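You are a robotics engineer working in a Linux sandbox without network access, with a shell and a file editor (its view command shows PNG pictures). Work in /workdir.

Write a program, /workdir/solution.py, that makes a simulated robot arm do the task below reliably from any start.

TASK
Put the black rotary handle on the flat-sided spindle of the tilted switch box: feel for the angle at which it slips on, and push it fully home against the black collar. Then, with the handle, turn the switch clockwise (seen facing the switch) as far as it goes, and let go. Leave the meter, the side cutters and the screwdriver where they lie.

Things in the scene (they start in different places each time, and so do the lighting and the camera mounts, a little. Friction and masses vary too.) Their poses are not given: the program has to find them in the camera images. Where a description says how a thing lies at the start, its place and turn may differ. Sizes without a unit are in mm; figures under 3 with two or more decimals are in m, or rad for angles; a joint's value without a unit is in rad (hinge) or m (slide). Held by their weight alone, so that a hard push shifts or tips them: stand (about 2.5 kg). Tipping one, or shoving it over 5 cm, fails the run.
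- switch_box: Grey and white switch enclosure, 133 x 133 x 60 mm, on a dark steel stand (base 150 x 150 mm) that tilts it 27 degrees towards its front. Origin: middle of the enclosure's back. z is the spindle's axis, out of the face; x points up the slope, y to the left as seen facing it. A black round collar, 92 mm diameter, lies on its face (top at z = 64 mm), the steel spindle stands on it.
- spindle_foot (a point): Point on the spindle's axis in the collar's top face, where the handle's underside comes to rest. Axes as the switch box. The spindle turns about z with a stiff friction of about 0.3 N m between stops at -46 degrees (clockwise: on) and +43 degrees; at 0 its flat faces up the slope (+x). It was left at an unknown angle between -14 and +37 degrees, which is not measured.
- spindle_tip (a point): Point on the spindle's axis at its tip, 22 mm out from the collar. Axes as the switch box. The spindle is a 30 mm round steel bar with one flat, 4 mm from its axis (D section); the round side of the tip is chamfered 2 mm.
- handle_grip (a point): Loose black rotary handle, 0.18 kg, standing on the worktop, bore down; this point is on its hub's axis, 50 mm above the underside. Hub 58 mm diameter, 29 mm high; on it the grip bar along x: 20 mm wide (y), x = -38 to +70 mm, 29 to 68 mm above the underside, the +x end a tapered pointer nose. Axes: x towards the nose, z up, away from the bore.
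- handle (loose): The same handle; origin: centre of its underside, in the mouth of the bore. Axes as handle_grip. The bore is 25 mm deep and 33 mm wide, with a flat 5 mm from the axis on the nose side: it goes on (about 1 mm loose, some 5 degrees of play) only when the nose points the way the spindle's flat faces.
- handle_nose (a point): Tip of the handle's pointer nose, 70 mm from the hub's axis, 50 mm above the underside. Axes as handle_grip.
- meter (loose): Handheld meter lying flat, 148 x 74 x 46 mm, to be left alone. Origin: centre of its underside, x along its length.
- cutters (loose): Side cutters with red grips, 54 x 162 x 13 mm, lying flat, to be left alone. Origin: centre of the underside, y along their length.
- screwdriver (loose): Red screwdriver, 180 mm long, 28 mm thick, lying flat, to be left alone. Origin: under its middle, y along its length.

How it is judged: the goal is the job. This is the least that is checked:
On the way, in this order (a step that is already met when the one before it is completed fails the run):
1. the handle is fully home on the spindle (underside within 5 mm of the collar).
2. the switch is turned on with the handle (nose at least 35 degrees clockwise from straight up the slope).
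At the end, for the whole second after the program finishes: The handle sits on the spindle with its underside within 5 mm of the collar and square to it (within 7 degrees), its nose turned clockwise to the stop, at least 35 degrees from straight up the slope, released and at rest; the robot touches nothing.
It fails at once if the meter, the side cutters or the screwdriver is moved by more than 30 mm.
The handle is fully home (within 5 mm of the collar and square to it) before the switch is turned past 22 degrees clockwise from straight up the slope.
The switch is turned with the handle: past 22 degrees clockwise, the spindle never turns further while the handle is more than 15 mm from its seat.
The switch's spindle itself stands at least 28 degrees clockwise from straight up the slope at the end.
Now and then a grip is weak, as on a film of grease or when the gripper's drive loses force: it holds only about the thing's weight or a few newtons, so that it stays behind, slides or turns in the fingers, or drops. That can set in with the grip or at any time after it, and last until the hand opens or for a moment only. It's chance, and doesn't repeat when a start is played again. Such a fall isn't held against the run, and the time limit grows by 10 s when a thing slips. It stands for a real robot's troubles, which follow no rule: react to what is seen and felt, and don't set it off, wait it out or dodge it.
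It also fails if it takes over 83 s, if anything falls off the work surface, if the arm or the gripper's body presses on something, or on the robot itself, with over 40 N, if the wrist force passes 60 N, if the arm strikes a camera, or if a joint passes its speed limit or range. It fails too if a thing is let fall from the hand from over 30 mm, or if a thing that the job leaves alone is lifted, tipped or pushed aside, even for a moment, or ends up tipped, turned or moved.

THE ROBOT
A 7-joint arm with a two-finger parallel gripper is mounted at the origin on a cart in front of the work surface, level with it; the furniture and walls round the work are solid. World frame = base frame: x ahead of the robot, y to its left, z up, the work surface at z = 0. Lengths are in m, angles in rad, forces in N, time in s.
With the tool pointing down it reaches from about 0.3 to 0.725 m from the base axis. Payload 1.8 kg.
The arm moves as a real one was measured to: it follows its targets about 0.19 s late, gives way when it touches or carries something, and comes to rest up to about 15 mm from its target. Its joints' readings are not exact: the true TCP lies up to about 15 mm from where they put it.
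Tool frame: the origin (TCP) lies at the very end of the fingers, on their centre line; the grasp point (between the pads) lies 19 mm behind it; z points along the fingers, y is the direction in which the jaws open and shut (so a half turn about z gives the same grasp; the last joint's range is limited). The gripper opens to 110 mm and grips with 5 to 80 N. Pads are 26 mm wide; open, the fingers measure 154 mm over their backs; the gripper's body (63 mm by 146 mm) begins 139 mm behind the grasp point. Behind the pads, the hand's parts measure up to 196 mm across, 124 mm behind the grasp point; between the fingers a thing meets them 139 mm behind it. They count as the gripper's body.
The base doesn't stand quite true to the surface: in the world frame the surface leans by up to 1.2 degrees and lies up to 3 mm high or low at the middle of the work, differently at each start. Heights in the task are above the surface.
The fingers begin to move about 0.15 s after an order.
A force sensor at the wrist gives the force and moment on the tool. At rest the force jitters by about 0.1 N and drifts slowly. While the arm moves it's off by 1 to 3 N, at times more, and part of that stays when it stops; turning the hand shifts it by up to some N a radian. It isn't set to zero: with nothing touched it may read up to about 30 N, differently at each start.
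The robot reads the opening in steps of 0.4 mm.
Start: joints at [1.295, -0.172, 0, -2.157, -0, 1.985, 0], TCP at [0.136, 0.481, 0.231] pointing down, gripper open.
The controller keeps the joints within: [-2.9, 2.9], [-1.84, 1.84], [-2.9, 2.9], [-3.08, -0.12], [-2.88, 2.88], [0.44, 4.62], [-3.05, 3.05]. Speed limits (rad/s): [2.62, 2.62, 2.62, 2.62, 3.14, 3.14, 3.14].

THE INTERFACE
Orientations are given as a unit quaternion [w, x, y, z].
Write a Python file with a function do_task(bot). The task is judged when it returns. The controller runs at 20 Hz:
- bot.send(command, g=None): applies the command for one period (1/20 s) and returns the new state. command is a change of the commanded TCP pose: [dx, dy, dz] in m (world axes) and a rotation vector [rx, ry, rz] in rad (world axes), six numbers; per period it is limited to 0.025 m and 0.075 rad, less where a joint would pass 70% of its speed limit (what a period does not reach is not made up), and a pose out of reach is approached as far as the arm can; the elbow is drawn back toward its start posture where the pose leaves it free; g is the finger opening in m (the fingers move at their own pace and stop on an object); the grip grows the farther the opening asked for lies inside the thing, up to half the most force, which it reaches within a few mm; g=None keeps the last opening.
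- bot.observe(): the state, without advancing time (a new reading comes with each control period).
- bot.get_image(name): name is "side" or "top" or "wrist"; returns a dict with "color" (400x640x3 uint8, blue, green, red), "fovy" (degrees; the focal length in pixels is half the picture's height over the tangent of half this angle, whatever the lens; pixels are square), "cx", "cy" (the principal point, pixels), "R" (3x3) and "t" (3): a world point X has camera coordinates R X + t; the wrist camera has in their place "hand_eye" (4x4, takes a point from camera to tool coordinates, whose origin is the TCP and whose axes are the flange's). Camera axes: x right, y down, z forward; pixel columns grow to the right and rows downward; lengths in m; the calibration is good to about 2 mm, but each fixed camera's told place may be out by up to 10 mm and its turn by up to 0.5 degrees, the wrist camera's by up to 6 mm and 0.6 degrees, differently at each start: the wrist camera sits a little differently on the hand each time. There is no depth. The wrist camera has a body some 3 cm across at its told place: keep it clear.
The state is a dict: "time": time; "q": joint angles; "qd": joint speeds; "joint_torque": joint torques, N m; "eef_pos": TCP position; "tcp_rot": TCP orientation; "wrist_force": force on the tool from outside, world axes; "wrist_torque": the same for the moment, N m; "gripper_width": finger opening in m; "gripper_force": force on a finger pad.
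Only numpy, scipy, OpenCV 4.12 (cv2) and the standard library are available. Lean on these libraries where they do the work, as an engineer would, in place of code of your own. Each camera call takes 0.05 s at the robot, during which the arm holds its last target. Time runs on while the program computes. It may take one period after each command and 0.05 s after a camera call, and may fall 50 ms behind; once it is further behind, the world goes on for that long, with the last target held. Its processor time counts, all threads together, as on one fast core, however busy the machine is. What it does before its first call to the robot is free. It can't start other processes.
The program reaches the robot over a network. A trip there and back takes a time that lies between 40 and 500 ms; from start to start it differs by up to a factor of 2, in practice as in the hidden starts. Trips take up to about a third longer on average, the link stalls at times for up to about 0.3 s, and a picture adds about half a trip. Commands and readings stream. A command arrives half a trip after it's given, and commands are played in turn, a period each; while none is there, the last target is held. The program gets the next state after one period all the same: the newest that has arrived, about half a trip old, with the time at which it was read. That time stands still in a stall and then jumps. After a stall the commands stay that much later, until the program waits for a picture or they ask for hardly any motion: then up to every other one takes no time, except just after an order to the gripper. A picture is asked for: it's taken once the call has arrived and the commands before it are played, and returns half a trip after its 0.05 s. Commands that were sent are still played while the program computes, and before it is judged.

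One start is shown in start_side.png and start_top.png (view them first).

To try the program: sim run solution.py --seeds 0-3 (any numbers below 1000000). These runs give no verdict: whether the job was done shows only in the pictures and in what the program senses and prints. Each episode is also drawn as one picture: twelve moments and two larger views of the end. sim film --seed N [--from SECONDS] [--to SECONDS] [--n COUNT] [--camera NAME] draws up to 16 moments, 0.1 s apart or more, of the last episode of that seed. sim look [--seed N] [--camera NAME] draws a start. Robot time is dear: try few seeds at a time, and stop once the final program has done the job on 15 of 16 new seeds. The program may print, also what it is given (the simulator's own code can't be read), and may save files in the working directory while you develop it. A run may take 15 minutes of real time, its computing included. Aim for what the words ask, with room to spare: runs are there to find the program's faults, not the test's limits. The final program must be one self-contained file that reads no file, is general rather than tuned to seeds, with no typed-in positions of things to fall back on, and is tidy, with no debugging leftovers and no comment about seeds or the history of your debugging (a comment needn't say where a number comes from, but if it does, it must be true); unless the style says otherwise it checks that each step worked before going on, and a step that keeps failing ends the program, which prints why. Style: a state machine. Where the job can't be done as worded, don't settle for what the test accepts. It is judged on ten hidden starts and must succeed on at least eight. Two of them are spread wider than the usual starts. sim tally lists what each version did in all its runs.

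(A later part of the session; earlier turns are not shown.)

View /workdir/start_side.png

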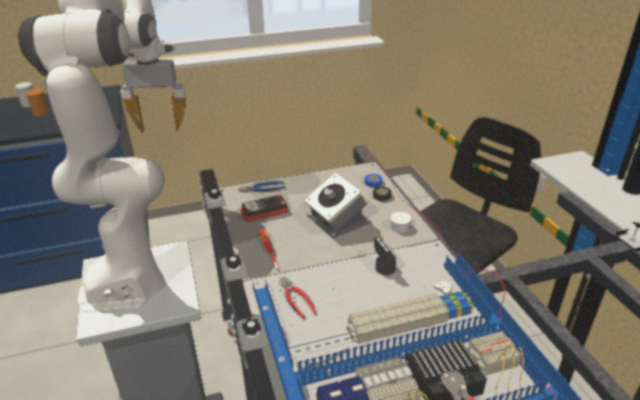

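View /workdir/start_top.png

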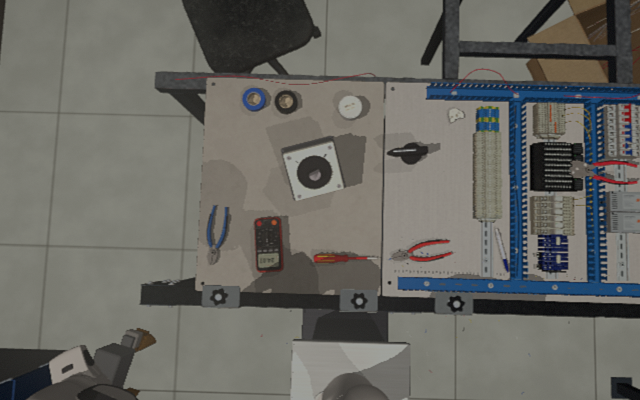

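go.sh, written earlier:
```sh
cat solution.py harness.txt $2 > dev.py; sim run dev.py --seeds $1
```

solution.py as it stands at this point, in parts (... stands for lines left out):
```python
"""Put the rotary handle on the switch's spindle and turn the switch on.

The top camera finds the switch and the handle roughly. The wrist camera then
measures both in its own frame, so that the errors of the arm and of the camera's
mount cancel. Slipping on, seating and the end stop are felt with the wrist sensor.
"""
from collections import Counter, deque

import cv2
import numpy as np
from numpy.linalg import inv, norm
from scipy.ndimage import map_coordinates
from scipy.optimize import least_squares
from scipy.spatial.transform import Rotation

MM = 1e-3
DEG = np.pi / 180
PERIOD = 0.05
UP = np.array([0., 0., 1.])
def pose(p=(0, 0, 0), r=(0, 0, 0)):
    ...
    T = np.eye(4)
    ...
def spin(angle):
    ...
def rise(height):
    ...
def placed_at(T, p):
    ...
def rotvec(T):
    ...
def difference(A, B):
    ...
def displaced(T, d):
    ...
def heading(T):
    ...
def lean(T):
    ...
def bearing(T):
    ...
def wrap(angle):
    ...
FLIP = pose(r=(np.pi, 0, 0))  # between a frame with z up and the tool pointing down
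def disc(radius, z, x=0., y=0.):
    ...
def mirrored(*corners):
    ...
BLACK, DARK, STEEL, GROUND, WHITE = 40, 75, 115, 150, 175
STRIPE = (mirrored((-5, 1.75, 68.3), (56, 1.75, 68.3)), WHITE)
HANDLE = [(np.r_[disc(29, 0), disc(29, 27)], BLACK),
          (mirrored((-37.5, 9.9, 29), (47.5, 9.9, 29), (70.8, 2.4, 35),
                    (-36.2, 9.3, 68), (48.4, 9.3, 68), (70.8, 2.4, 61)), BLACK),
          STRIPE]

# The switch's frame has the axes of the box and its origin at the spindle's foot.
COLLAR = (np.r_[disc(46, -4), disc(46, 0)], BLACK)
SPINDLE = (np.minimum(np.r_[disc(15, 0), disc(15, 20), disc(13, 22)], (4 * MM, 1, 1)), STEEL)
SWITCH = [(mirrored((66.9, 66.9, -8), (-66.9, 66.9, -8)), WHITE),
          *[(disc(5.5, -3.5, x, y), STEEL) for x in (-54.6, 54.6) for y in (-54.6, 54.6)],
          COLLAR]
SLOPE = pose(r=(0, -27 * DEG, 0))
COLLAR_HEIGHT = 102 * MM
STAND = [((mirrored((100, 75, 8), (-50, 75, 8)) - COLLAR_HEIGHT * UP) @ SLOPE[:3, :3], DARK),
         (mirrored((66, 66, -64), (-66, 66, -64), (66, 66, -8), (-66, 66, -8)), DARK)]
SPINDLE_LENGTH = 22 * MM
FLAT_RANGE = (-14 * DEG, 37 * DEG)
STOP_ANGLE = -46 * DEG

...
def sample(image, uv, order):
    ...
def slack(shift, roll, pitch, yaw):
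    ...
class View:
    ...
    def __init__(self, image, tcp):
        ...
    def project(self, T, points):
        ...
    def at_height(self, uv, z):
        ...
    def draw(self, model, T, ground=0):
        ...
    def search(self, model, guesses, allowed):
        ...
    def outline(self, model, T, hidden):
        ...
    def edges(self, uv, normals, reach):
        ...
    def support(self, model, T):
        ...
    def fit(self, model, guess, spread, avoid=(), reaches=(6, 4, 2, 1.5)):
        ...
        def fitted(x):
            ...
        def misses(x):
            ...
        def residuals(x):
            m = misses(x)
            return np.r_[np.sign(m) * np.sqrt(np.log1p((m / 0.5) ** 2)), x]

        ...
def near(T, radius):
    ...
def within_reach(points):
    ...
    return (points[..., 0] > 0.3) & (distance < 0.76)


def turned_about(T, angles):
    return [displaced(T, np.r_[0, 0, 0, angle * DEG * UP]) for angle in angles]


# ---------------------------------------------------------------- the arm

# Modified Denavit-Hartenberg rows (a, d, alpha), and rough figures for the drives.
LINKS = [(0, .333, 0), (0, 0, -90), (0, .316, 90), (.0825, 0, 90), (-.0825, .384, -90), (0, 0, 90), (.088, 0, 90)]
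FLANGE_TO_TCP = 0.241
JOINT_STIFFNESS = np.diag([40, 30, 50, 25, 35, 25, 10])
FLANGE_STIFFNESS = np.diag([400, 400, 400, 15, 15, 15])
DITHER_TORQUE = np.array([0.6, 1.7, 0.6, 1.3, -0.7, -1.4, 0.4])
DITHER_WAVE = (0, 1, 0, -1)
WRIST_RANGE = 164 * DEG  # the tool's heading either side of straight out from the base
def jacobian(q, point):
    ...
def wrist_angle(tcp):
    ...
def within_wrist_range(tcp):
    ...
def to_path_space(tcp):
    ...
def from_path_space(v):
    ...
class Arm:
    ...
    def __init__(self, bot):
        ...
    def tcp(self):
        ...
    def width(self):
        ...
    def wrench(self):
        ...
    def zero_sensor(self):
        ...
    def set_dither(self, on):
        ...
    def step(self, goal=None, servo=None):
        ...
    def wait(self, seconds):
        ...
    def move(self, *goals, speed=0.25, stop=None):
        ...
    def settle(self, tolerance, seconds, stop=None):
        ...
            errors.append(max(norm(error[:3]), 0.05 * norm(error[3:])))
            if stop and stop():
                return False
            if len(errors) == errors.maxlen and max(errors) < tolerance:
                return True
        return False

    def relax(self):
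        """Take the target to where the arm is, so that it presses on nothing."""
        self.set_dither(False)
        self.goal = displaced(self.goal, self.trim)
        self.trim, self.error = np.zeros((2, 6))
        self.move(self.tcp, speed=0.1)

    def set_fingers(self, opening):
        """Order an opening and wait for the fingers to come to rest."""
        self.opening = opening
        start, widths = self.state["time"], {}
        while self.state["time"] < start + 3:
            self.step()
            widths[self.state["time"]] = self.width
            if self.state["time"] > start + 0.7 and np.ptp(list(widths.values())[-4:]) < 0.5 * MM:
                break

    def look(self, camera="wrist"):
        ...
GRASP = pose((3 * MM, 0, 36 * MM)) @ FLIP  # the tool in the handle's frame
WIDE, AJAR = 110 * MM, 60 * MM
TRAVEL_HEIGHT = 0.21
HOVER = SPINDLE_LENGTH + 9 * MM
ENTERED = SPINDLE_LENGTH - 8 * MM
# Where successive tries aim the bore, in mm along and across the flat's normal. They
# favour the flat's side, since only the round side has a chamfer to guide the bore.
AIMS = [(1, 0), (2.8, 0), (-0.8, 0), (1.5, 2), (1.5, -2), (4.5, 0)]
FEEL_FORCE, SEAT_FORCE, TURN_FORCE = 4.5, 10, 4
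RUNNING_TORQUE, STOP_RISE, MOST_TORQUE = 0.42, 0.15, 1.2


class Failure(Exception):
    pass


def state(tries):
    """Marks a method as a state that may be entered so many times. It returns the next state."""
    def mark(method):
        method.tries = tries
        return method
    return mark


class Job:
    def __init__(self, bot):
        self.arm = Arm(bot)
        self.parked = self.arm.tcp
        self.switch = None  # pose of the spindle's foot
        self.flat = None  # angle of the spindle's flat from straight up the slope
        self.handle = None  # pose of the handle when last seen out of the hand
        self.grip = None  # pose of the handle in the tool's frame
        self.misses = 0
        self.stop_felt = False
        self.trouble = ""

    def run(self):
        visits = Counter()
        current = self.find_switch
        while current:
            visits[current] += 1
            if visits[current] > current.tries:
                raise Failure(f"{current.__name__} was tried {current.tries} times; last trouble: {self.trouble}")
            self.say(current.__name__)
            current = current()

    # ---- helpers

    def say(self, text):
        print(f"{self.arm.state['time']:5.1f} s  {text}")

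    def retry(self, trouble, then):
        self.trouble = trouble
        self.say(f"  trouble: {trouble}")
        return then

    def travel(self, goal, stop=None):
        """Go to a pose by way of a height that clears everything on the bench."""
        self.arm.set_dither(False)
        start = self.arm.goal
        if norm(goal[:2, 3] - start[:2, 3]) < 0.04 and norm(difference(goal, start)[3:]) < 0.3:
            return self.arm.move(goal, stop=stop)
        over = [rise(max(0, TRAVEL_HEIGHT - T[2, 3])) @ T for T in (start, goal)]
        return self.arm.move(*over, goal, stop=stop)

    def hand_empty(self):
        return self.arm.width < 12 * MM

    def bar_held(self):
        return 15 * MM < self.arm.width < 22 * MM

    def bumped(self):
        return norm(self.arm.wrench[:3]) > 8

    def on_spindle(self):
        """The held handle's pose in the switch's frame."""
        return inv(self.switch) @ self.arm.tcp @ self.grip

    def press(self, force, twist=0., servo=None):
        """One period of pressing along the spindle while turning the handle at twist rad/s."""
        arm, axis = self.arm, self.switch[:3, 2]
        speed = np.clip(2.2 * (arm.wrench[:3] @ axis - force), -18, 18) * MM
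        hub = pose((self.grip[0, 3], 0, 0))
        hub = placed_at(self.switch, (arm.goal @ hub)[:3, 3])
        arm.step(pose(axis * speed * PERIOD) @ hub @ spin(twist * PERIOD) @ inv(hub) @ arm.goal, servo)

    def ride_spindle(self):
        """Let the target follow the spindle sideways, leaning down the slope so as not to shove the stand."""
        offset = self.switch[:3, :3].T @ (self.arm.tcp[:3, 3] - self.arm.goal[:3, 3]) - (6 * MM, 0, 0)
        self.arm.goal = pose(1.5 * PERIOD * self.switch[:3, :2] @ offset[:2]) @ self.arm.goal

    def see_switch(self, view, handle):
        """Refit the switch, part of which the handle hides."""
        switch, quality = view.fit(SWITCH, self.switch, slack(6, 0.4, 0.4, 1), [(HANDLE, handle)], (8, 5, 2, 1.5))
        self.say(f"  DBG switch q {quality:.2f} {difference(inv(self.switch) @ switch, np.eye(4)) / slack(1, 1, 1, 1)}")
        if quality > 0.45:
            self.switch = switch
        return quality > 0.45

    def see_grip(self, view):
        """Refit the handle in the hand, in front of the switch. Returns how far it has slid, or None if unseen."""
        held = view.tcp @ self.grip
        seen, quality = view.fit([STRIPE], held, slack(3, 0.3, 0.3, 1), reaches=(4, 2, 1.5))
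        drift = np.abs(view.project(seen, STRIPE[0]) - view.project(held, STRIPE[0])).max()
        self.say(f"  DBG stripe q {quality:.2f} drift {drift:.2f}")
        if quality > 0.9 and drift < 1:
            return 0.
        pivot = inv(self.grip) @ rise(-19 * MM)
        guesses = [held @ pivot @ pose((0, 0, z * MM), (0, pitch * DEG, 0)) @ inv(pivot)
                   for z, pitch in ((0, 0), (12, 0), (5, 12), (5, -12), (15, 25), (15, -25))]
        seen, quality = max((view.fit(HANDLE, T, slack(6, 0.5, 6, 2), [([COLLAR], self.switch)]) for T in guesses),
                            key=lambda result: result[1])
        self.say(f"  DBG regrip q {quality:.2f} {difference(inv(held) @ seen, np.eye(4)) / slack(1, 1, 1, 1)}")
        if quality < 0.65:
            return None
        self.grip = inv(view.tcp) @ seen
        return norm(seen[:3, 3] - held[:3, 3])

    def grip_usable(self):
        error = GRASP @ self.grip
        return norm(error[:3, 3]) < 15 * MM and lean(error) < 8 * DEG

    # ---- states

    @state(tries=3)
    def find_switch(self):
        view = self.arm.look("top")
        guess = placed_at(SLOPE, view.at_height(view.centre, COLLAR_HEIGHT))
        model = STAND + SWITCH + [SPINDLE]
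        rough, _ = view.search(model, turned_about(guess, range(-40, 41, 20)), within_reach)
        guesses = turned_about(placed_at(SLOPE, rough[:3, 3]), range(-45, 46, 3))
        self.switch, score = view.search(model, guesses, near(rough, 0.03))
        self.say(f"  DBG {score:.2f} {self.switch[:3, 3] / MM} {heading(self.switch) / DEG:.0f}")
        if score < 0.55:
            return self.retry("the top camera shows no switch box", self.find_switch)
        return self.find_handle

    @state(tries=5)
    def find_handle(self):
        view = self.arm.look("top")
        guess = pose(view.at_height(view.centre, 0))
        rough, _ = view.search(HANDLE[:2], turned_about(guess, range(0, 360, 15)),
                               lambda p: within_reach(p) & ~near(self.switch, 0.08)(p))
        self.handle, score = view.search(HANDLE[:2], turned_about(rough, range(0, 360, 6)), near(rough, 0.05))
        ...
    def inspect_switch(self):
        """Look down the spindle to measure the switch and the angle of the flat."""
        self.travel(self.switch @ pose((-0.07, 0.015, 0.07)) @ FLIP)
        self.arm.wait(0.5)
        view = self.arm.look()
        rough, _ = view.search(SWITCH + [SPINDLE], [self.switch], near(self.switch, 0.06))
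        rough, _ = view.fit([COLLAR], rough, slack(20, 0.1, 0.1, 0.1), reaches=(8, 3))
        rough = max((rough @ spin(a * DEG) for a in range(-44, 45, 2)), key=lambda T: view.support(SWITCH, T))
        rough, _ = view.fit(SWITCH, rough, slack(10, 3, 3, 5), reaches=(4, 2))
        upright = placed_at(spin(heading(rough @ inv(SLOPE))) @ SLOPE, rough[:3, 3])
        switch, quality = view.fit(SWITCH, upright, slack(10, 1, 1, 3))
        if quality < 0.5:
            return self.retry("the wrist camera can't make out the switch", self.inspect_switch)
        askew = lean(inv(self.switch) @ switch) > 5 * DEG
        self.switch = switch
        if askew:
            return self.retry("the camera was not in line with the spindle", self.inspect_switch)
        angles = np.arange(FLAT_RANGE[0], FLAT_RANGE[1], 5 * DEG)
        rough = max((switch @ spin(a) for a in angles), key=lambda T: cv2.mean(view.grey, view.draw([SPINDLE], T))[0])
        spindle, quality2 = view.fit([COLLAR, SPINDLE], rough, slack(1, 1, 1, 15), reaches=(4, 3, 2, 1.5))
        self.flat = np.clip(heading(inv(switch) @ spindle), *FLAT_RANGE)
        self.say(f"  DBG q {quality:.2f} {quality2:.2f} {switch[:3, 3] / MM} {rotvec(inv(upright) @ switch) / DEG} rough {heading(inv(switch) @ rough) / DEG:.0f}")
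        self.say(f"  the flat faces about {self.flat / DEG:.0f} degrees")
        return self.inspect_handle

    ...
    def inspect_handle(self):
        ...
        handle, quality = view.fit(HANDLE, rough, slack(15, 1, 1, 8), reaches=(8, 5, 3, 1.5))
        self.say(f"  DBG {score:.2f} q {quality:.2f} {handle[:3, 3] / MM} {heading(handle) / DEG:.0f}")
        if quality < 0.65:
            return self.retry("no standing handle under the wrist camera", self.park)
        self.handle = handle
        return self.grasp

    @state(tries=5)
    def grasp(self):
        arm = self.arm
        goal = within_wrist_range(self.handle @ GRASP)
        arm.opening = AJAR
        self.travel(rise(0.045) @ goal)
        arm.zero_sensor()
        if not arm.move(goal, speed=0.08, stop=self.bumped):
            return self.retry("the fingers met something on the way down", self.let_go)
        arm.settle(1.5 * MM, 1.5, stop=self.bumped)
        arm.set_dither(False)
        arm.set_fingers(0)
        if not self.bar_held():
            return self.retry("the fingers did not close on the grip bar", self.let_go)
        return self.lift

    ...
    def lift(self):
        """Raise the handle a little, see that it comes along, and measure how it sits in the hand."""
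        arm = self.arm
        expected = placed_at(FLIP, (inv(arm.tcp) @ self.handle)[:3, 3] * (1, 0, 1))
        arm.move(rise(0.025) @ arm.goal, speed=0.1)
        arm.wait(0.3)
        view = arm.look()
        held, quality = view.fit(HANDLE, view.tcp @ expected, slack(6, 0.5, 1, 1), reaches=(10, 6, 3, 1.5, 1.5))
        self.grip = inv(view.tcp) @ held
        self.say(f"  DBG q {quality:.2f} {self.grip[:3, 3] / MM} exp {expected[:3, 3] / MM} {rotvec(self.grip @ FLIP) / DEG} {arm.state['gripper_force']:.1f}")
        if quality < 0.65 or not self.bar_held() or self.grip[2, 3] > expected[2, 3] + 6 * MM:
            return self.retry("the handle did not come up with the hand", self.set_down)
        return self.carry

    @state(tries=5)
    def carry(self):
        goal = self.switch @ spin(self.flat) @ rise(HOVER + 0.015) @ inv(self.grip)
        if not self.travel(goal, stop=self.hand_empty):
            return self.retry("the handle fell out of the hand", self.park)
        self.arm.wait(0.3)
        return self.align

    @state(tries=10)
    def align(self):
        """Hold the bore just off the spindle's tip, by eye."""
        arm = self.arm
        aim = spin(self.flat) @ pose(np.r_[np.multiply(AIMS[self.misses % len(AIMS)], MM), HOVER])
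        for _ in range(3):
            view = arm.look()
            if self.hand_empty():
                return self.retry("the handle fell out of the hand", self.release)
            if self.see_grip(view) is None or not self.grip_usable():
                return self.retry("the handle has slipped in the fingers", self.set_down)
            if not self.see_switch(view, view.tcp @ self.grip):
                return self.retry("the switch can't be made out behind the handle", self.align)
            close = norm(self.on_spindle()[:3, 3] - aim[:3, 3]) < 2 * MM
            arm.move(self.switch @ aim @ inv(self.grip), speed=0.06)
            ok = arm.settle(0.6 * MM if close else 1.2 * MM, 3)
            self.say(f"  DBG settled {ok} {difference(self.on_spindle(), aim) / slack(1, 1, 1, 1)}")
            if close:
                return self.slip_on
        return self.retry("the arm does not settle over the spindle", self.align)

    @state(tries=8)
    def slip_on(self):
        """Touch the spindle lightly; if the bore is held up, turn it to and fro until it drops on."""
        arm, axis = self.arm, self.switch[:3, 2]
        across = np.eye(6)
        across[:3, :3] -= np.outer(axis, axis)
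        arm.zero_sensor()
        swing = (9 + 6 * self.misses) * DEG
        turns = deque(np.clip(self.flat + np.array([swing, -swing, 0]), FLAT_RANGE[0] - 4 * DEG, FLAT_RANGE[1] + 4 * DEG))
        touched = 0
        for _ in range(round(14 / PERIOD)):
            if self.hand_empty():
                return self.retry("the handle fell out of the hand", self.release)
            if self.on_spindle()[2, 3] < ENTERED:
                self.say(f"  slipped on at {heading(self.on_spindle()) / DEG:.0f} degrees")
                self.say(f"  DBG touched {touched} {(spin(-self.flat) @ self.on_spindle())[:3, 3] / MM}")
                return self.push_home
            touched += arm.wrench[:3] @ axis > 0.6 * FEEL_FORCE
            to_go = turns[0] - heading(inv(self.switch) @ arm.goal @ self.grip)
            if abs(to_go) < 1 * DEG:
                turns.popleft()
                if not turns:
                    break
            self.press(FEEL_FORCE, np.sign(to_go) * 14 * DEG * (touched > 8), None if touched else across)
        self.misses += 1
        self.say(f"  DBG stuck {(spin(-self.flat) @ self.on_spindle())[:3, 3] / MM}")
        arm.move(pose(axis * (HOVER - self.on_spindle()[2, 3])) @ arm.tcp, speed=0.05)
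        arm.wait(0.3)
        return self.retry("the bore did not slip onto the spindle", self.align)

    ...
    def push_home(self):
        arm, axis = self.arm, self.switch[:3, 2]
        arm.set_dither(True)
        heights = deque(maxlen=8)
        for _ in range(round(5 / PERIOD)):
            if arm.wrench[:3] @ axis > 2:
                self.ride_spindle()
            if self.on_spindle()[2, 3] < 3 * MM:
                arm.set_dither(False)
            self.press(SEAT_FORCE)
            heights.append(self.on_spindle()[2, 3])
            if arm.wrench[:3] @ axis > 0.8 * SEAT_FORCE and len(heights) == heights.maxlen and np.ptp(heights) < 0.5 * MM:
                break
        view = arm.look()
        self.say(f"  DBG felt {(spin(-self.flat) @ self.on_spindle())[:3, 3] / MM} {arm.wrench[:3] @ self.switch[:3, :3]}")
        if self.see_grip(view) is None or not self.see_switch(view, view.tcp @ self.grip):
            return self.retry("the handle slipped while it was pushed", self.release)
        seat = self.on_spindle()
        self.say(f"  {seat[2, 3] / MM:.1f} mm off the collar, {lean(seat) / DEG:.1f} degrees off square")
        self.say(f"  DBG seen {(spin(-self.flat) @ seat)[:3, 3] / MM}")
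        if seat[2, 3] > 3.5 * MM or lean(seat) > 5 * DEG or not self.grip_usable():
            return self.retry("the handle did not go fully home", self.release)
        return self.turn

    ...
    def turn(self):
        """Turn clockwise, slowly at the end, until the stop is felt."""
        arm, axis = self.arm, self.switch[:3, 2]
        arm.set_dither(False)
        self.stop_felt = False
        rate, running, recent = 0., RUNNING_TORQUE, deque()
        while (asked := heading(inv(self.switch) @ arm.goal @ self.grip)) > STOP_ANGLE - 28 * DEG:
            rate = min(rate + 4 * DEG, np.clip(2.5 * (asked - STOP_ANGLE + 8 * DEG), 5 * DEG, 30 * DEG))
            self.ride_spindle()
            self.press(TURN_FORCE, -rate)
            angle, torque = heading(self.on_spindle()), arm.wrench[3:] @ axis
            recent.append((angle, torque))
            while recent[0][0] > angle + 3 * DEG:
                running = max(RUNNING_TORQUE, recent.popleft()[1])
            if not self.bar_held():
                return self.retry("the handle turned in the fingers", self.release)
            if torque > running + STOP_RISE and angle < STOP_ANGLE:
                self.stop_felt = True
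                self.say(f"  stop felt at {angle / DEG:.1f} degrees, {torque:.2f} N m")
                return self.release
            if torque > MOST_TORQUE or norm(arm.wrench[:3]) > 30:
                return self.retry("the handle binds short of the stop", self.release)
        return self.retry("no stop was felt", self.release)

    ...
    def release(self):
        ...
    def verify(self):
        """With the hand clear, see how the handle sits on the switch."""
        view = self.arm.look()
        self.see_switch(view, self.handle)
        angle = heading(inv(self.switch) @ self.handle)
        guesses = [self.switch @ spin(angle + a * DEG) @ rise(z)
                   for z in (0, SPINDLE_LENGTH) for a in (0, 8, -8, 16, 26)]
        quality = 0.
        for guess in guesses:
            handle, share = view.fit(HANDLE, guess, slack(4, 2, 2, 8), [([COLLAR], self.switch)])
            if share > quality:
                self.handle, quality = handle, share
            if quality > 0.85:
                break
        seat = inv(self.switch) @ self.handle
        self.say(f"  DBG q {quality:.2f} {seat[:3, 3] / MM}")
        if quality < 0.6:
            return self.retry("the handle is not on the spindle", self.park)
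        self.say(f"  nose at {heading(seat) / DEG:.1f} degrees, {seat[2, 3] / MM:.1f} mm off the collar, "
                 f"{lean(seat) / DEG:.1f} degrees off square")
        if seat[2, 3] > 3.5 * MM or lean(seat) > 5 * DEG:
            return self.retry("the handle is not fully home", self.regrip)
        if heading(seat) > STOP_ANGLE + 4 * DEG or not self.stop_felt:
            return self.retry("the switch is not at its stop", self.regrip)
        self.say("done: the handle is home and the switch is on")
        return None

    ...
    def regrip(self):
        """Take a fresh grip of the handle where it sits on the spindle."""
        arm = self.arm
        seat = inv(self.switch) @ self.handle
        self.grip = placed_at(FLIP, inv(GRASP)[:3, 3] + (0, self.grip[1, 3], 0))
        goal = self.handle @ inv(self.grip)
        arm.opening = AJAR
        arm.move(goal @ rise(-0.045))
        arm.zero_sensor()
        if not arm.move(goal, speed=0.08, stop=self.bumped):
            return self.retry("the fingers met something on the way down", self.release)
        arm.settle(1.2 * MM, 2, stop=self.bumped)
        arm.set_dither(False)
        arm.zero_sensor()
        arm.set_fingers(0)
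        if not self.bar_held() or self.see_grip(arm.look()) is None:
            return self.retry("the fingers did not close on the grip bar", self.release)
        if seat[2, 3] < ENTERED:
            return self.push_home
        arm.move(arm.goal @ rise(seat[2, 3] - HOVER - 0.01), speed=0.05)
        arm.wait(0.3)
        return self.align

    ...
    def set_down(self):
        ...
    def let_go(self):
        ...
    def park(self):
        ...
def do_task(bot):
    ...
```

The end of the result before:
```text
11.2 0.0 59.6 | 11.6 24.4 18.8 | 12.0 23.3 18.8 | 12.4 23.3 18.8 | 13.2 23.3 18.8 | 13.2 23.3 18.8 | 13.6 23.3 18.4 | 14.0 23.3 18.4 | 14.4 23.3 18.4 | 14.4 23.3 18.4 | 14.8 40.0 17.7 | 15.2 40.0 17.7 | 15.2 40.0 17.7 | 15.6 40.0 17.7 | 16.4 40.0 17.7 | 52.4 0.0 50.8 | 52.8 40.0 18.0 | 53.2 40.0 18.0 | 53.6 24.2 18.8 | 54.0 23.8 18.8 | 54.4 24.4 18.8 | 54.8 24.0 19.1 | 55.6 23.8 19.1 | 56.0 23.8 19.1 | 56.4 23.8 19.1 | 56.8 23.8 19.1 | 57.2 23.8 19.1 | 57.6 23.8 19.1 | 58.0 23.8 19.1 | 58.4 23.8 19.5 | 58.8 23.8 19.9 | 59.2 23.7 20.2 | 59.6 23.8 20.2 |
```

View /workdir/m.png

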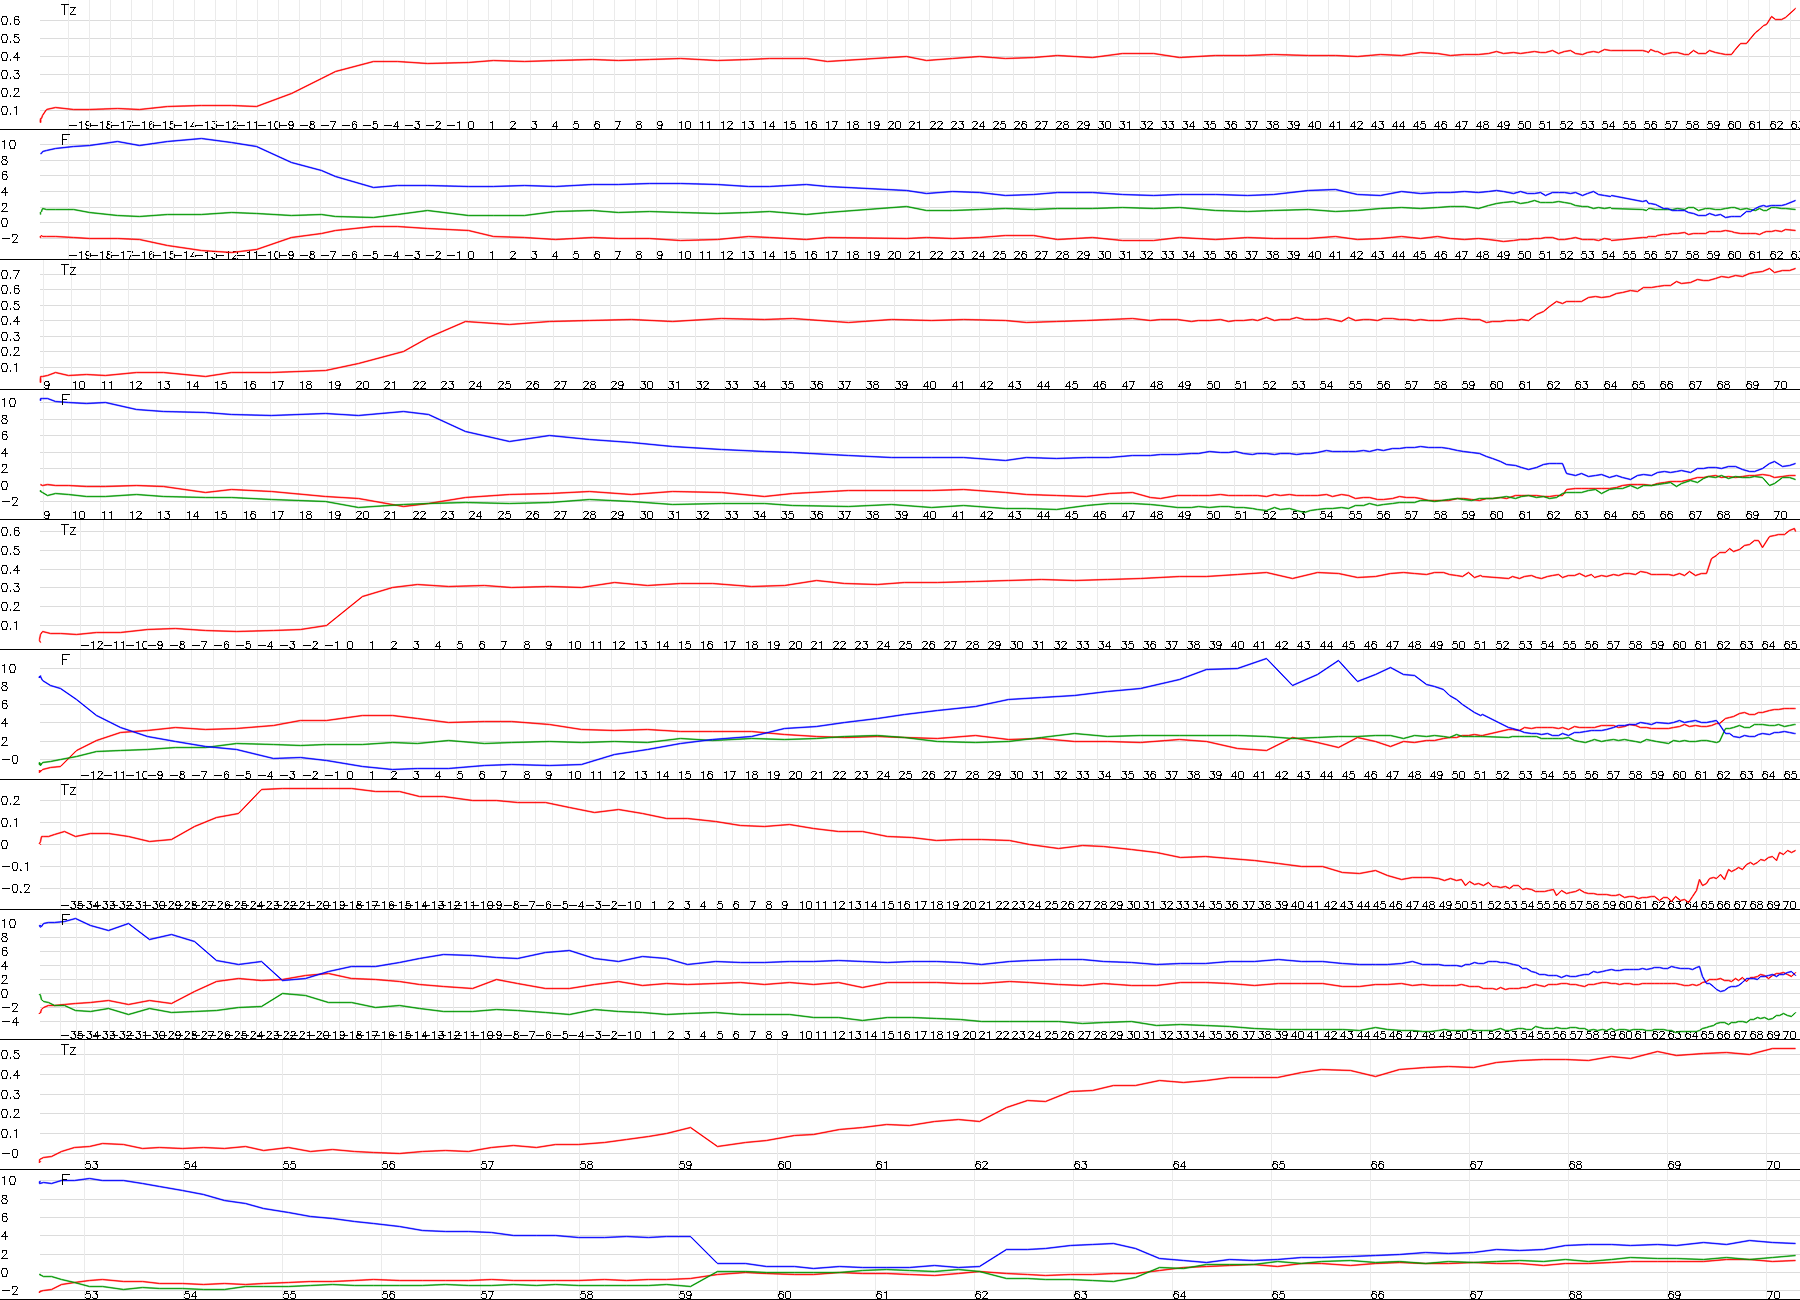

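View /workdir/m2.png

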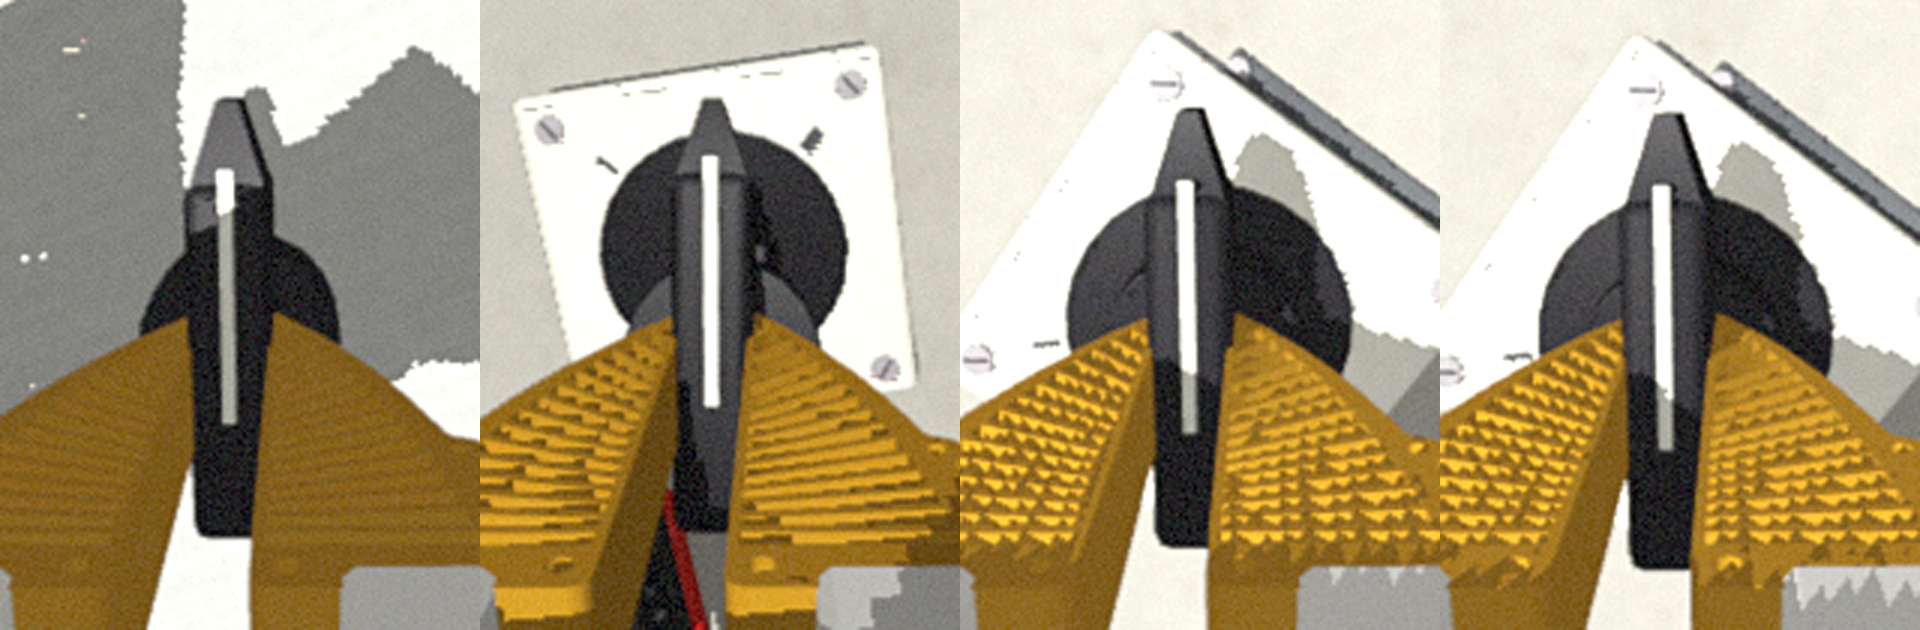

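```bash
cd /workdir; cat > ed.py <<'E'
s=open('solution.py').read()
def R(a,b,n=1):
    global s
    assert s.count(a)==n,(s.count(a),a)
    s=s.replace(a,b)
def between(a,b,new):
    global s
    i=s.index(a);j=s.index(b,i);s=s[:i]+new+s[j:]
def save(): open('solution.py','w').write(s)
E
python3 - <<'E'
from ed import *
R("disc(46, -4), disc(46, 0)","disc(45.8, -4), disc(45.8, 0)")
R("66.9","66.6",4);R("54.6","54.4",4)
R("COLLAR_HEIGHT = 102","COLLAR_HEIGHT = 105")
R("np.r_[np.sign(m) * np.sqrt(np.log1p((m / 0.5) ** 2)), x]","np.r_[np.sign(m) * reach / 1.5 * np.sqrt(np.log1p((3 * m / reach) ** 2)), x]")
R("RUNNING_TORQUE, STOP_RISE, MOST_TORQUE = 0.42, 0.15, 1.2","""FIRM_GRIP = 32
STOP_RISE, MOST_TORQUE = 0.085, 1.5
WIND_UP = 20 * DEG  # the most that the hand leads the spindle by, through play and give""")
between("    def relax(self)","    def set_fingers",'''    def end_fine_work(self):
        self.set_dither(False)
        self.goal = displaced(self.goal, self.trim)
        self.trim, self.error = np.zeros((2, 6))

    def relax(self):
        """Take the target to where the arm is, so that it presses on nothing."""
        self.end_fine_work()
        self.move(self.tcp, speed=0.1)

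''')
R('''        self.arm.set_dither(False)
        start =''','''        self.arm.end_fine_work()
        start =''')
between("    def bar_held","    def bumped",'''    def grip_failing(self):
        return not 15 * MM < self.arm.width < 22 * MM or self.arm.state["gripper_force"] < FIRM_GRIP

''')
between("    def see_switch","    def grip_usable",'''    def see_switch(self, view, handle):
        """Refit the switch, part of which the handle hides. Returns whether it was seen."""
        switch, quality = view.fit(SWITCH, self.switch, slack(6, 0.8, 0.5, 2), [(HANDLE, handle)], (8, 5, 2, 1.5))
        if quality < 0.7:
            switch, quality = max((switch, quality), locate_switch(view, self.switch, [(HANDLE, handle)]), key=itemgetter(1))
        self.say(f"  DBG switch q {quality:.2f} {difference(inv(self.switch) @ switch, np.eye(4)) / slack(1, 1, 1, 1)}")
        if quality > 0.5:
            self.switch = switch
        return quality > 0.5

    def note_grip(self, view, handle):
        self.grip = inv(view.tcp) @ handle
        self.stripe = find_stripe(view, handle)

    def has_slid(self, view):
        """Whether the handle's stripe has moved in the wrist picture since the grip was measured."""
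        drift = np.abs(find_stripe(view, view.tcp @ self.grip) - self.stripe).max()
        self.say(f"  DBG stripe drift {drift:.2f}")
        return not drift < 1.8

''')
between("    def grip_usable","    # ---- states","")
R("from collections import Counter, deque\n","from collections import Counter, deque\nfrom operator import itemgetter\n")
R('''        self.misses = 0
''','''        self.stripe = None  # where the held handle's stripe lies in the wrist picture
        self.misses = 0
        self.jams = 0
''')
between("        rough, _ = view.search(SWITCH + [SPINDLE], [self","        if quality < 0.5:","        switch, quality = locate_switch(view, self.switch)\n")
R(" {rotvec(inv(upright) @ switch) / DEG}","")
R('''# ---------------------------------------------------------------- the arm
''','''def locate_switch(view, guess, avoid=()):
    """The switch's pose in a wrist picture, from a rough guess, and the quality of the fit."""
    rough, _ = view.search(SWITCH, [guess], near(guess, 0.06))
    rough, _ = view.fit([COLLAR], rough, slack(20, 0.1, 0.1, 0.1), avoid, reaches=(8, 3))
    rough = max((rough @ spin(a * DEG) for a in range(-44, 45, 2)), key=lambda T: view.support(SWITCH, T))
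    rough, _ = view.fit(SWITCH, rough, slack(10, 3, 3, 5), avoid, reaches=(4, 2))
    standing = placed_at(spin(heading(rough @ inv(SLOPE))) @ SLOPE, rough[:3, 3])
    return view.fit(SWITCH, standing, slack(10, 1, 1, 3), avoid, reaches=(4, 3, 2, 1.5))


def find_stripe(view, handle):
    """Pixels of the corners of the handle's white stripe; NaN if it is not near where expected."""
    seen, quality = view.fit([STRIPE], handle, slack(8, 0.3, 0.3, 2), reaches=(8, 3, 1.5))
    return view.project(seen, STRIPE[0]) * (1 if quality > 0.85 else np.nan)


# ---------------------------------------------------------------- the arm
''')
R('''        if not self.bar_held():
            return self.retry("the fingers did not close on the grip bar", self.let_go)''','''        if self.grip_failing():
            return self.retry("no firm grip on the bar", self.let_go)''')
R("        self.grip = inv(view.tcp) @ held\n","        self.note_grip(view, held)\n")
R('''not self.bar_held() or self.grip[2, 3] > expected[2, 3] + 6 * MM:
            return self.retry("the handle did not come up with the hand"''','''self.grip_failing() or self.grip[2, 3] > expected[2, 3] + 6 * MM:
            return self.retry("the handle did not come up firmly with the hand"''')
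R('''        if not self.travel(goal, stop=self.hand_empty):
            return self.retry("the handle fell out of the hand", self.park)
''','''        if not self.travel(goal, stop=self.grip_failing):
            return self.retry("the grip gave way", self.set_down)
''')
between('''            if self.hand_empty():
                return self.retry("the handle fell out of the hand", self.release)
            if self.see_grip''','''                return self.retry("the handle has slipped''','''            if self.grip_failing() or self.has_slid(view):
''')
R("else 1.2 * MM, 3)","else 1.5 * MM, 3, stop=self.grip_failing)")
R("aim[:3, 3]) < 2 * MM","aim[:3, 3]) < 3.5 * MM")
R('''            if self.hand_empty():
                return self.retry("the handle fell out of the hand", self.release)
''','''            if self.hand_empty():
                return self.retry("the handle fell out of the hand", self.release)
            if self.grip_failing() and self.on_spindle()[2, 3] > SPINDLE_LENGTH - 2 * MM:
                self.back_off()
                return self.retry("the grip gave way", self.set_down)
''')
R('''        arm.move(pose(axis * (HOVER - self.on_spindle()[2, 3])) @ arm.tcp, speed=0.05)
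        arm.wait(0.3)
''','''        self.back_off()
''')
R('''    def ride_spindle''','''    def back_off(self):
        self.arm.move(self.arm.tcp @ rise(self.on_spindle()[2, 3] - HOVER - 5 * MM), speed=0.06)
        self.arm.wait(0.3)

    def ride_spindle''')
R('''            if self.on_spindle()[2, 3] < 3 * MM:
                arm.set_dither(False)
            self.press(SEAT_FORCE)''','''            if self.on_spindle()[2, 3] < 2 * MM:
                arm.set_dither(False)
            self.press(force)''')
R("0.8 * SEAT_FORCE","0.8 * force")
R("        heights = deque(maxlen=8)\n","        force = SEAT_FORCE + 3 * min(self.jams, 2)\n        heights = deque(maxlen=8)\n")
between("        if self.see_grip(view) is None or not self.see_switch","        seat =",'''        if self.grip_failing() or self.has_slid(view):
            return self.retry("the handle slipped in the fingers while it was pushed", self.release)
        if not self.see_switch(view, view.tcp @ self.grip):
            return self.retry("the switch can't be made out behind the handle", self.release)
''')
R('''        if seat[2, 3] > 3.5 * MM or lean(seat) > 5 * DEG or not self.grip_usable():
            return self.retry("the handle did not go fully home", self.release)
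''','''        if not is_home(seat):
            self.jams += 1
            return self.retry("the handle did not go fully home", self.push_home if self.jams % 2 else self.release)
''')
R("        if seat[2, 3] > 3.5 * MM or lean(seat) > 5 * DEG:","        if not is_home(seat):")
R('''class Failure''','''def is_home(seat):
    return abs(seat[2, 3]) < 3.5 * MM and lean(seat) < 5 * DEG


class Failure''')
between("        rate, running, recent","                self.stop_felt = True",'''        start, rate, recent = heading(self.on_spindle()), 0., deque()
        # Taking up the play raises the torque too, so a rise counts only once that is over.
        armed = np.clip(start - WIND_UP - 8 * DEG, STOP_ANGLE - WIND_UP, STOP_ANGLE - 8 * DEG)
        while (asked := heading(inv(self.switch) @ arm.goal @ self.grip)) > STOP_ANGLE - WIND_UP - 9 * DEG:
            rate = min(rate + 4 * DEG, np.clip(2.5 * (asked - STOP_ANGLE + 12 * DEG), 5 * DEG, 30 * DEG))
            self.ride_spindle()
            self.press(TURN_FORCE, -rate)
            angle, torque = heading(self.on_spindle()), arm.wrench[3:] @ axis
            recent.append((angle, torque))
            while recent[0][0] > angle + 4 * DEG:
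                recent.popleft()
            if self.grip_failing():
                return self.retry("the grip gave way", self.release)
            if angle < armed and torque > min(t for _, t in recent) + STOP_RISE:
''')
R("heading(seat) > STOP_ANGLE + 4 * DEG","heading(seat) > STOP_ANGLE - 5 * DEG")
between("        if not self.bar_held() or self.see_grip","    @state(tries=5)\n    def let_go",'''        view = arm.look()
        held, quality = view.fit(HANDLE, view.tcp @ self.grip, slack(3, 0.5, 1, 1), [([COLLAR], self.switch)])
        if self.grip_failing() or quality < 0.65:
            return self.retry("no firm grip on the bar", self.release)
        self.note_grip(view, held)
        if seat[2, 3] < ENTERED:
            return self.push_home
        self.back_off()
        return self.align

    @state(tries=5)
    def set_down(self):
        """Stand the handle where it was picked up, to grip it anew."""
        arm = self.arm
        goal = within_wrist_range(self.handle @ GRASP)
        if self.hand_empty() and norm(self.on_spindle()[:3, 3]) < 0.06:
            return self.release
        if norm(goal[:3, 3] - arm.goal[:3, 3]) > 0.04:
            if not self.travel(rise(0.04) @ goal, stop=self.hand_empty):
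                return self.retry("the handle fell out of the hand", self.park)
            arm.wait(0.3)
        if not self.hand_empty():
            arm.zero_sensor()
            arm.move(rise(-0.012) @ goal, speed=0.04, stop=lambda: arm.wrench[2] > 3)
        return self.let_go

''')
save()
E
grep -n "bar_held\|see_grip\|grip_usable" solution.py
cat > show.sh <<'E'
grep -vE 's  (find_|inspect_|grasp|lift|carry|verify|align|slip_on|push_home|turn|release)|printed|drawn|settled True|DBG seen' o.txt
E
sh go.sh 5-10 > o.txt; sh show.sh
```

```text
seed 5: ran (32.82 s, 1.32 s of it while the program computed)
  peaks (forces smoothed over 0.04 s; joint_speed as a share of its limit): {'wrist_N': 8.93, 'joint_speed': 0.52}
      0.1 s    DBG 0.87 [535.  161.6 105. ] -6
      0.5 s    DBG 0.84 [ 571.8 -175.7    0. ] 66
      4.2 s    DBG q 0.92 1.00 [548.8 162.2 109.2] rough 36
      4.2 s    the flat faces about 36 degrees
      7.7 s    DBG 0.66 q 0.98 [ 582.4 -184.3   -3.6] 63
     12.7 s    DBG q 0.98 [-3.4  1.2 35.9] exp [-3.4  0.  36.1] [-0.1 -0.4  0.1] 40.0
     15.7 s    DBG stripe drift 0.21
     15.7 s    DBG switch q 0.95 [ 0.8 -0.6 -1.1 -0.3  0.2 -0. ]
     18.0 s    DBG stripe drift 0.34
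     18.0 s    DBG switch q 0.94 [-0.4  1.4  0.6  0.2  0.3  0.2]
     21.1 s    slipped on at 36 degrees
     21.1 s    DBG touched 0 [ 0.9  0.3 13.7]
     22.7 s    DBG felt [ 1.   0.7 -0. ] [-2.4  0.2  8.1]
     22.7 s    DBG stripe drift 0.44
     22.7 s    DBG switch q 0.95 [-0.9  0.1 -0.2 -0.3  0.2 -0.2]
     22.7 s    0.2 mm off the collar, 0.7 degrees off square
     28.8 s    stop felt at -66.2 degrees, -0.17 N m
     31.4 s    DBG switch q 0.87 [-0.3  0.3 -1.5 -1.8 -0.5 -4.7]
     31.4 s    DBG q 0.93 [-0.2 -0.2 -0.3]
     31.4 s    nose at -53.8 degrees, -0.3 mm off the collar, 0.8 degrees off square
     31.4 s  done: the handle is home and the switch is on
    rec 81374 weak [] []
seed 6: ran (61.68 s, 1.34 s of it while the program computed)
  peaks (forces smoothed over 0.04 s; joint_speed as a share of its limit): {'wrist_N': 15.85, 'joint_speed': 0.39}
      0.1 s    DBG 0.87 [ 586.9 -167.8  105. ] -6
      0.5 s    DBG 0.86 [692.8  81.9   0. ] 111
      5.4 s    DBG q 0.80 1.00 [ 590.2 -168.3  112.5] rough -9
      5.4 s    the flat faces about -9 degrees
      9.0 s    DBG 0.77 q 0.98 [703.2  75.2   8.9] 109
     13.8 s    DBG q 0.98 [-1.9  1.1 35.1] exp [-3.   0.  36.1] [ 0.2 -0.3 -0.3] 38.0
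     17.2 s    DBG stripe drift 0.19
     17.2 s    DBG switch q 0.88 [-0.8 -1.7 -3.7 -0.3 -0.4  0. ]
     19.7 s    DBG stripe drift 0.22
     19.7 s    DBG switch q 0.92 [-1.5  0.5  0.4  0.1 -0.1  0.2]
     24.1 s    slipped on at -9 degrees
     24.1 s    DBG touched 0 [ 0.8  0.  13.7]
     26.9 s    DBG felt [ 5.1  0.6 -6.3] [-0.2  0.2  9.2]
     26.9 s    DBG stripe drift 4.73
     26.9 s    trouble: the handle slipped in the fingers while it was pushed
     29.7 s    DBG switch q 0.81 [ 0.1 -1.3  2.  -1.5  1.4  0.2]
     29.7 s    DBG q 0.92 [-1.4 -1.1  1.2]
     29.7 s    nose at -8.2 degrees, 1.2 mm off the collar, 1.4 degrees off square
     29.7 s    trouble: the switch is not at its stop
     29.7 s  regrip
     34.9 s    DBG felt [0.3 0.2 3. ] [-1.3  0.4  8.1]
     34.9 s    DBG stripe drift 0.18
     34.9 s    DBG switch q 0.92 [ 0.4  1.1 -1.3  1.4 -1.2 -0.1]
     34.9 s    4.4 mm off the collar, 0.5 degrees off square
     34.9 s    trouble: the handle did not go fully home
     35.5 s    DBG felt [ 0.4 -0.8  4.3] [-1.1  1.1 10.6]
     35.5 s    DBG stripe drift 0.38
     35.5 s    DBG switch q 0.92 [-0.1 -0.   0.   0.  -0.6 -0. ]
     35.5 s    4.3 mm off the collar, 0.3 degrees off square
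     35.5 s    trouble: the handle did not go fully home
     38.4 s    DBG switch q 0.84 [-0.2 -1.2  0.9 -1.2  1.7  0.1]
     38.4 s    DBG q 0.88 [-2.  -1.5  0.5]
     38.4 s    nose at -8.1 degrees, 0.5 mm off the collar, 0.8 degrees off square
     38.4 s    trouble: the switch is not at its stop
     38.4 s  regrip
     44.4 s    DBG felt [ 0.9 -1.1  3.2] [-2.   1.2 12.9]
     44.4 s    DBG stripe drift 0.51
     44.4 s    DBG switch q 0.92 [ 0.2  0.1 -0.8  1.4 -1.3  0.4]
     44.4 s    4.0 mm off the collar, 1.0 degrees off square
     44.4 s    trouble: the handle did not go fully home
     45.3 s    DBG felt [-0.2 -1.  -0.2] [-1.7  1.4 14.5]
     45.3 s    DBG stripe drift 3.39
     45.3 s    trouble: the handle slipped in the fingers while it was pushed
     47.9 s    DBG switch q 0.87 [ 0.9 -1.3  0.1 -1.   1.4  0.1]
     47.9 s    DBG q 0.94 [-0.  -1.3  2.1]
     47.9 s    nose at -8.1 degrees, 2.1 mm off the collar, 2.4 degrees off square
     47.9 s    trouble: the switch is not at its stop
     47.9 s  regrip
     53.8 s    DBG felt [ 0.8 -2.1  2. ] [-1.8  1.2 13.2]
     53.8 s    DBG stripe drift 0.54
     53.8 s    DBG switch q 0.93 [-0.  -0.8 -0.6  1.6 -1.2  0.7]
     53.8 s    2.6 mm off the collar, 2.1 degrees off square
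     57.6 s    stop felt at -61.6 degrees, 0.45 N m
     60.3 s    DBG switch q 0.84 [-0.   1.2  1.6 -1.6  0.  -0.4]
     60.3 s    DBG q 0.96 [ 0.2 -0.9  0.8]
     60.3 s    nose at -56.0 degrees, 0.8 mm off the collar, 0.7 degrees off square
     60.3 s  done: the handle is home and the switch is on
    rec 47394 weak [(44.6, 15.1), (44.6, 11.1)] [(44.6, 11.1)]
seed 7: ran (34.02 s, 1.37 s of it while the program computed)
  peaks (forces smoothed over 0.04 s; joint_speed as a share of its limit): {'wrist_N': 9.7, 'joint_speed': 0.31}
      0.1 s    DBG 0.88 [564.2 226.7 105. ] -9
      0.5 s    DBG 0.85 [ 653.8 -122.9    0. ] 174
      4.2 s    DBG q 0.95 1.00 [567.  231.5 113.3] rough 11
      4.2 s    the flat faces about 10 degrees
      8.5 s    DBG 0.69 q 0.99 [ 660.6 -132.8    4.9] 179
     13.6 s    DBG q 0.97 [-2.1 -1.8 35.3] exp [-2.2  0.  35.7] [ 0.2 -0.1  1.5] 39.3
     17.6 s    DBG stripe drift 0.68
     17.6 s    DBG switch q 0.96 [ 0.5 -3.  -3.  -0.3 -0.8  0.1]
     19.9 s    DBG stripe drift 0.68
     19.9 s    DBG switch q 0.96 [-1.6  0.   0.6 -0.2 -0.1  0.1]
     23.2 s    slipped on at 10 degrees
     23.2 s    DBG touched 0 [ 0.8  0.  14. ]
     24.7 s    DBG felt [3.3 1.3 2.1] [-1.4 -0.8  8.4]
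     24.7 s    DBG stripe drift 0.47
     24.7 s    DBG switch q 0.96 [ 0.3  0.7 -0.1  0.   0.  -0.1]
     24.7 s    2.3 mm off the collar, 0.6 degrees off square
     29.9 s    stop felt at -65.2 degrees, 0.40 N m
     32.6 s    DBG switch q 0.89 [ 4.   3.7  2.2 -1.8  0.7 -3.7]
     32.6 s    DBG q 0.93 [-0.1 -0.9 -0.6]
     32.6 s    nose at -53.2 degrees, -0.6 mm off the collar, 0.6 degrees off square
     32.6 s  done: the handle is home and the switch is on
    rec 12641 weak [] []
seed 8: ran (33.76 s, 1.32 s of it while the program computed)
  peaks (forces smoothed over 0.04 s; joint_speed as a share of its limit): {'wrist_N': 11.32, 'joint_speed': 0.62}
      0.1 s    DBG 0.89 [ 564.1 -112.2  105. ] 9
      0.5 s    DBG 0.85 [573.4 139.2   0. ] -51
      5.4 s    DBG q 0.76 1.00 [ 569.1 -108.8  107.1] rough 11
      5.4 s    the flat faces about 10 degrees
      8.4 s    DBG 0.83 q 0.98 [583.3 143.4   4.4] -51
     12.3 s    DBG q 0.98 [-5.9 -1.8 34. ] exp [-4.2  0.  34.1] [-0.2 -0.2  0.5] 40.0
     14.9 s    DBG stripe drift 0.28
     14.9 s    DBG switch q 0.83 [-0.5 -1.3 -3.4 -1.  -0.8  0.4]
     17.1 s    DBG stripe drift 0.29
     17.1 s    DBG switch q 0.83 [-1.7 -0.4  0.9 -0.3  0.   0. ]
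     20.5 s    DBG settled False [ 0.3 -0.2 -0.   0.  -0.1  0. ]
     23.0 s    slipped on at 10 degrees
     23.0 s    DBG touched 0 [ 1.   0.  13.8]
     24.8 s    DBG felt [ 3.9 -1.8  2.5] [-2.1  1.7 10.1]
     24.8 s    DBG stripe drift 0.57
     24.8 s    DBG switch q 0.84 [ 2.3 -0.3 -0.3  0.   0.1  0.4]
     24.8 s    2.9 mm off the collar, 1.0 degrees off square
     29.5 s    stop felt at -62.6 degrees, 0.47 N m
     32.4 s    DBG switch q 0.82 [ 2.4  0.2  1.6 -1.   0.  -2.1]
     32.4 s    DBG q 0.95 [ 0.3 -1.2  0.8]
     32.4 s    nose at -54.6 degrees, 0.8 mm off the collar, 0.8 degrees off square
     32.4 s  done: the handle is home and the switch is on
    rec 15545 weak [] []
seed 9: ran (33.25 s, 1.34 s of it while the program computed)
  peaks (forces smoothed over 0.04 s; joint_speed as a share of its limit): {'wrist_N': 11.58, 'joint_speed': 0.63}
      0.1 s    DBG 0.86 [615.4 227.8 105. ] 9
      0.5 s    DBG 0.85 [ 697.  -175.8    0. ] 144
      4.4 s    DBG q 0.77 1.00 [611.7 224.1 108.5] rough 6
      4.4 s    the flat faces about 8 degrees
      8.2 s    DBG 0.82 q 0.98 [ 696.7 -189.4    5.1] 144
     13.1 s    DBG q 0.89 [-2.4  2.3 35.2] exp [-2.4  0.  35.7] [ 0.  -0.3 -0.2] 40.0
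     16.4 s    DBG stripe drift 0.17
     16.4 s    DBG switch q 0.93 [ 1.4 -3.4 -4.4 -1.6 -0.2 -0.1]
     19.4 s    DBG stripe drift 0.14
     19.4 s    DBG switch q 0.92 [-2.3  2.5 -0.1 -0.2  0.2  0.2]
     23.4 s    slipped on at 8 degrees
     23.4 s    DBG touched 0 [ 1.  -0.1 13.9]
     24.7 s    DBG felt [ 2.5 -0.9  3.8] [-2.5 -1.4  8.3]
     24.7 s    DBG stripe drift 0.43
     24.7 s    DBG switch q 0.92 [-0.   0.3  0.5 -0.1 -0.1 -0.1]
     24.7 s    3.4 mm off the collar, 0.3 degrees off square
     29.2 s    stop felt at -61.7 degrees, 0.46 N m
     31.8 s    DBG switch q 0.85 [-1.8  1.5  2.9 -0.9  0.7 -1. ]
     31.8 s    DBG q 0.95 [-0.5 -1.  -0.2]
     31.8 s    nose at -54.9 degrees, -0.2 mm off the collar, 1.1 degrees off square
     31.8 s  done: the handle is home and the switch is on
    rec 32409 weak [] []
seed 10: ran (34.38 s, 1.31 s of it while the program computed)
  peaks (forces smoothed over 0.04 s; joint_speed as a share of its limit): {'wrist_N': 9.79, 'joint_speed': 0.34}
      0.1 s    DBG 0.87 [ 627.  -170.4  105. ] -12
      0.5 s    DBG 0.86 [572.9  73.3   0. ] 66
      5.5 s    DBG q 0.90 1.00 [ 634.9 -171.5  102.6] rough 31
      5.5 s    the flat faces about 34 degrees
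      8.7 s    DBG 0.79 q 0.98 [574.8  59.8   2. ] 66
     13.6 s    DBG q 0.98 [-4.4 -4.8 35.8] exp [-5.1  0.  35.4] [ 0.4 -0.6  0.1] 40.0
     16.1 s    DBG stripe drift 0.60
     16.1 s    DBG switch q 0.94 [-2.1 -6.   0.1  0.5  0.4 -0.1]
     18.8 s    DBG stripe drift 0.61
     18.8 s    DBG switch q 0.92 [-0.1 -1.   0.2 -0.2  0.3  0.1]
     22.7 s    slipped on at 34 degrees
     22.7 s    DBG touched 0 [ 0.7  0.2 13.7]
     24.6 s    DBG felt [ 0.3 -0.  -0.1] [-2.2  0.1  8. ]
     24.6 s    DBG stripe drift 0.75
     24.6 s    DBG switch q 0.89 [-0.5  1.   0.2 -0.3  0.4  0.1]
     24.6 s    -0.3 mm off the collar, 0.5 degrees off square
     30.2 s    stop felt at -62.7 degrees, -0.16 N m
     33.0 s    DBG switch q 0.92 [ 8.5  4.8 -0.8 -0.3 -1.1 -2.1]
     33.0 s    DBG q 0.92 [ 0.2 -0.7  0.3]
     33.0 s    nose at -56.9 degrees, 0.3 mm off the collar, 0.3 degrees off square
     33.0 s  done: the handle is home and the switch is on
    rec 57809 weak [] []
6 run
```

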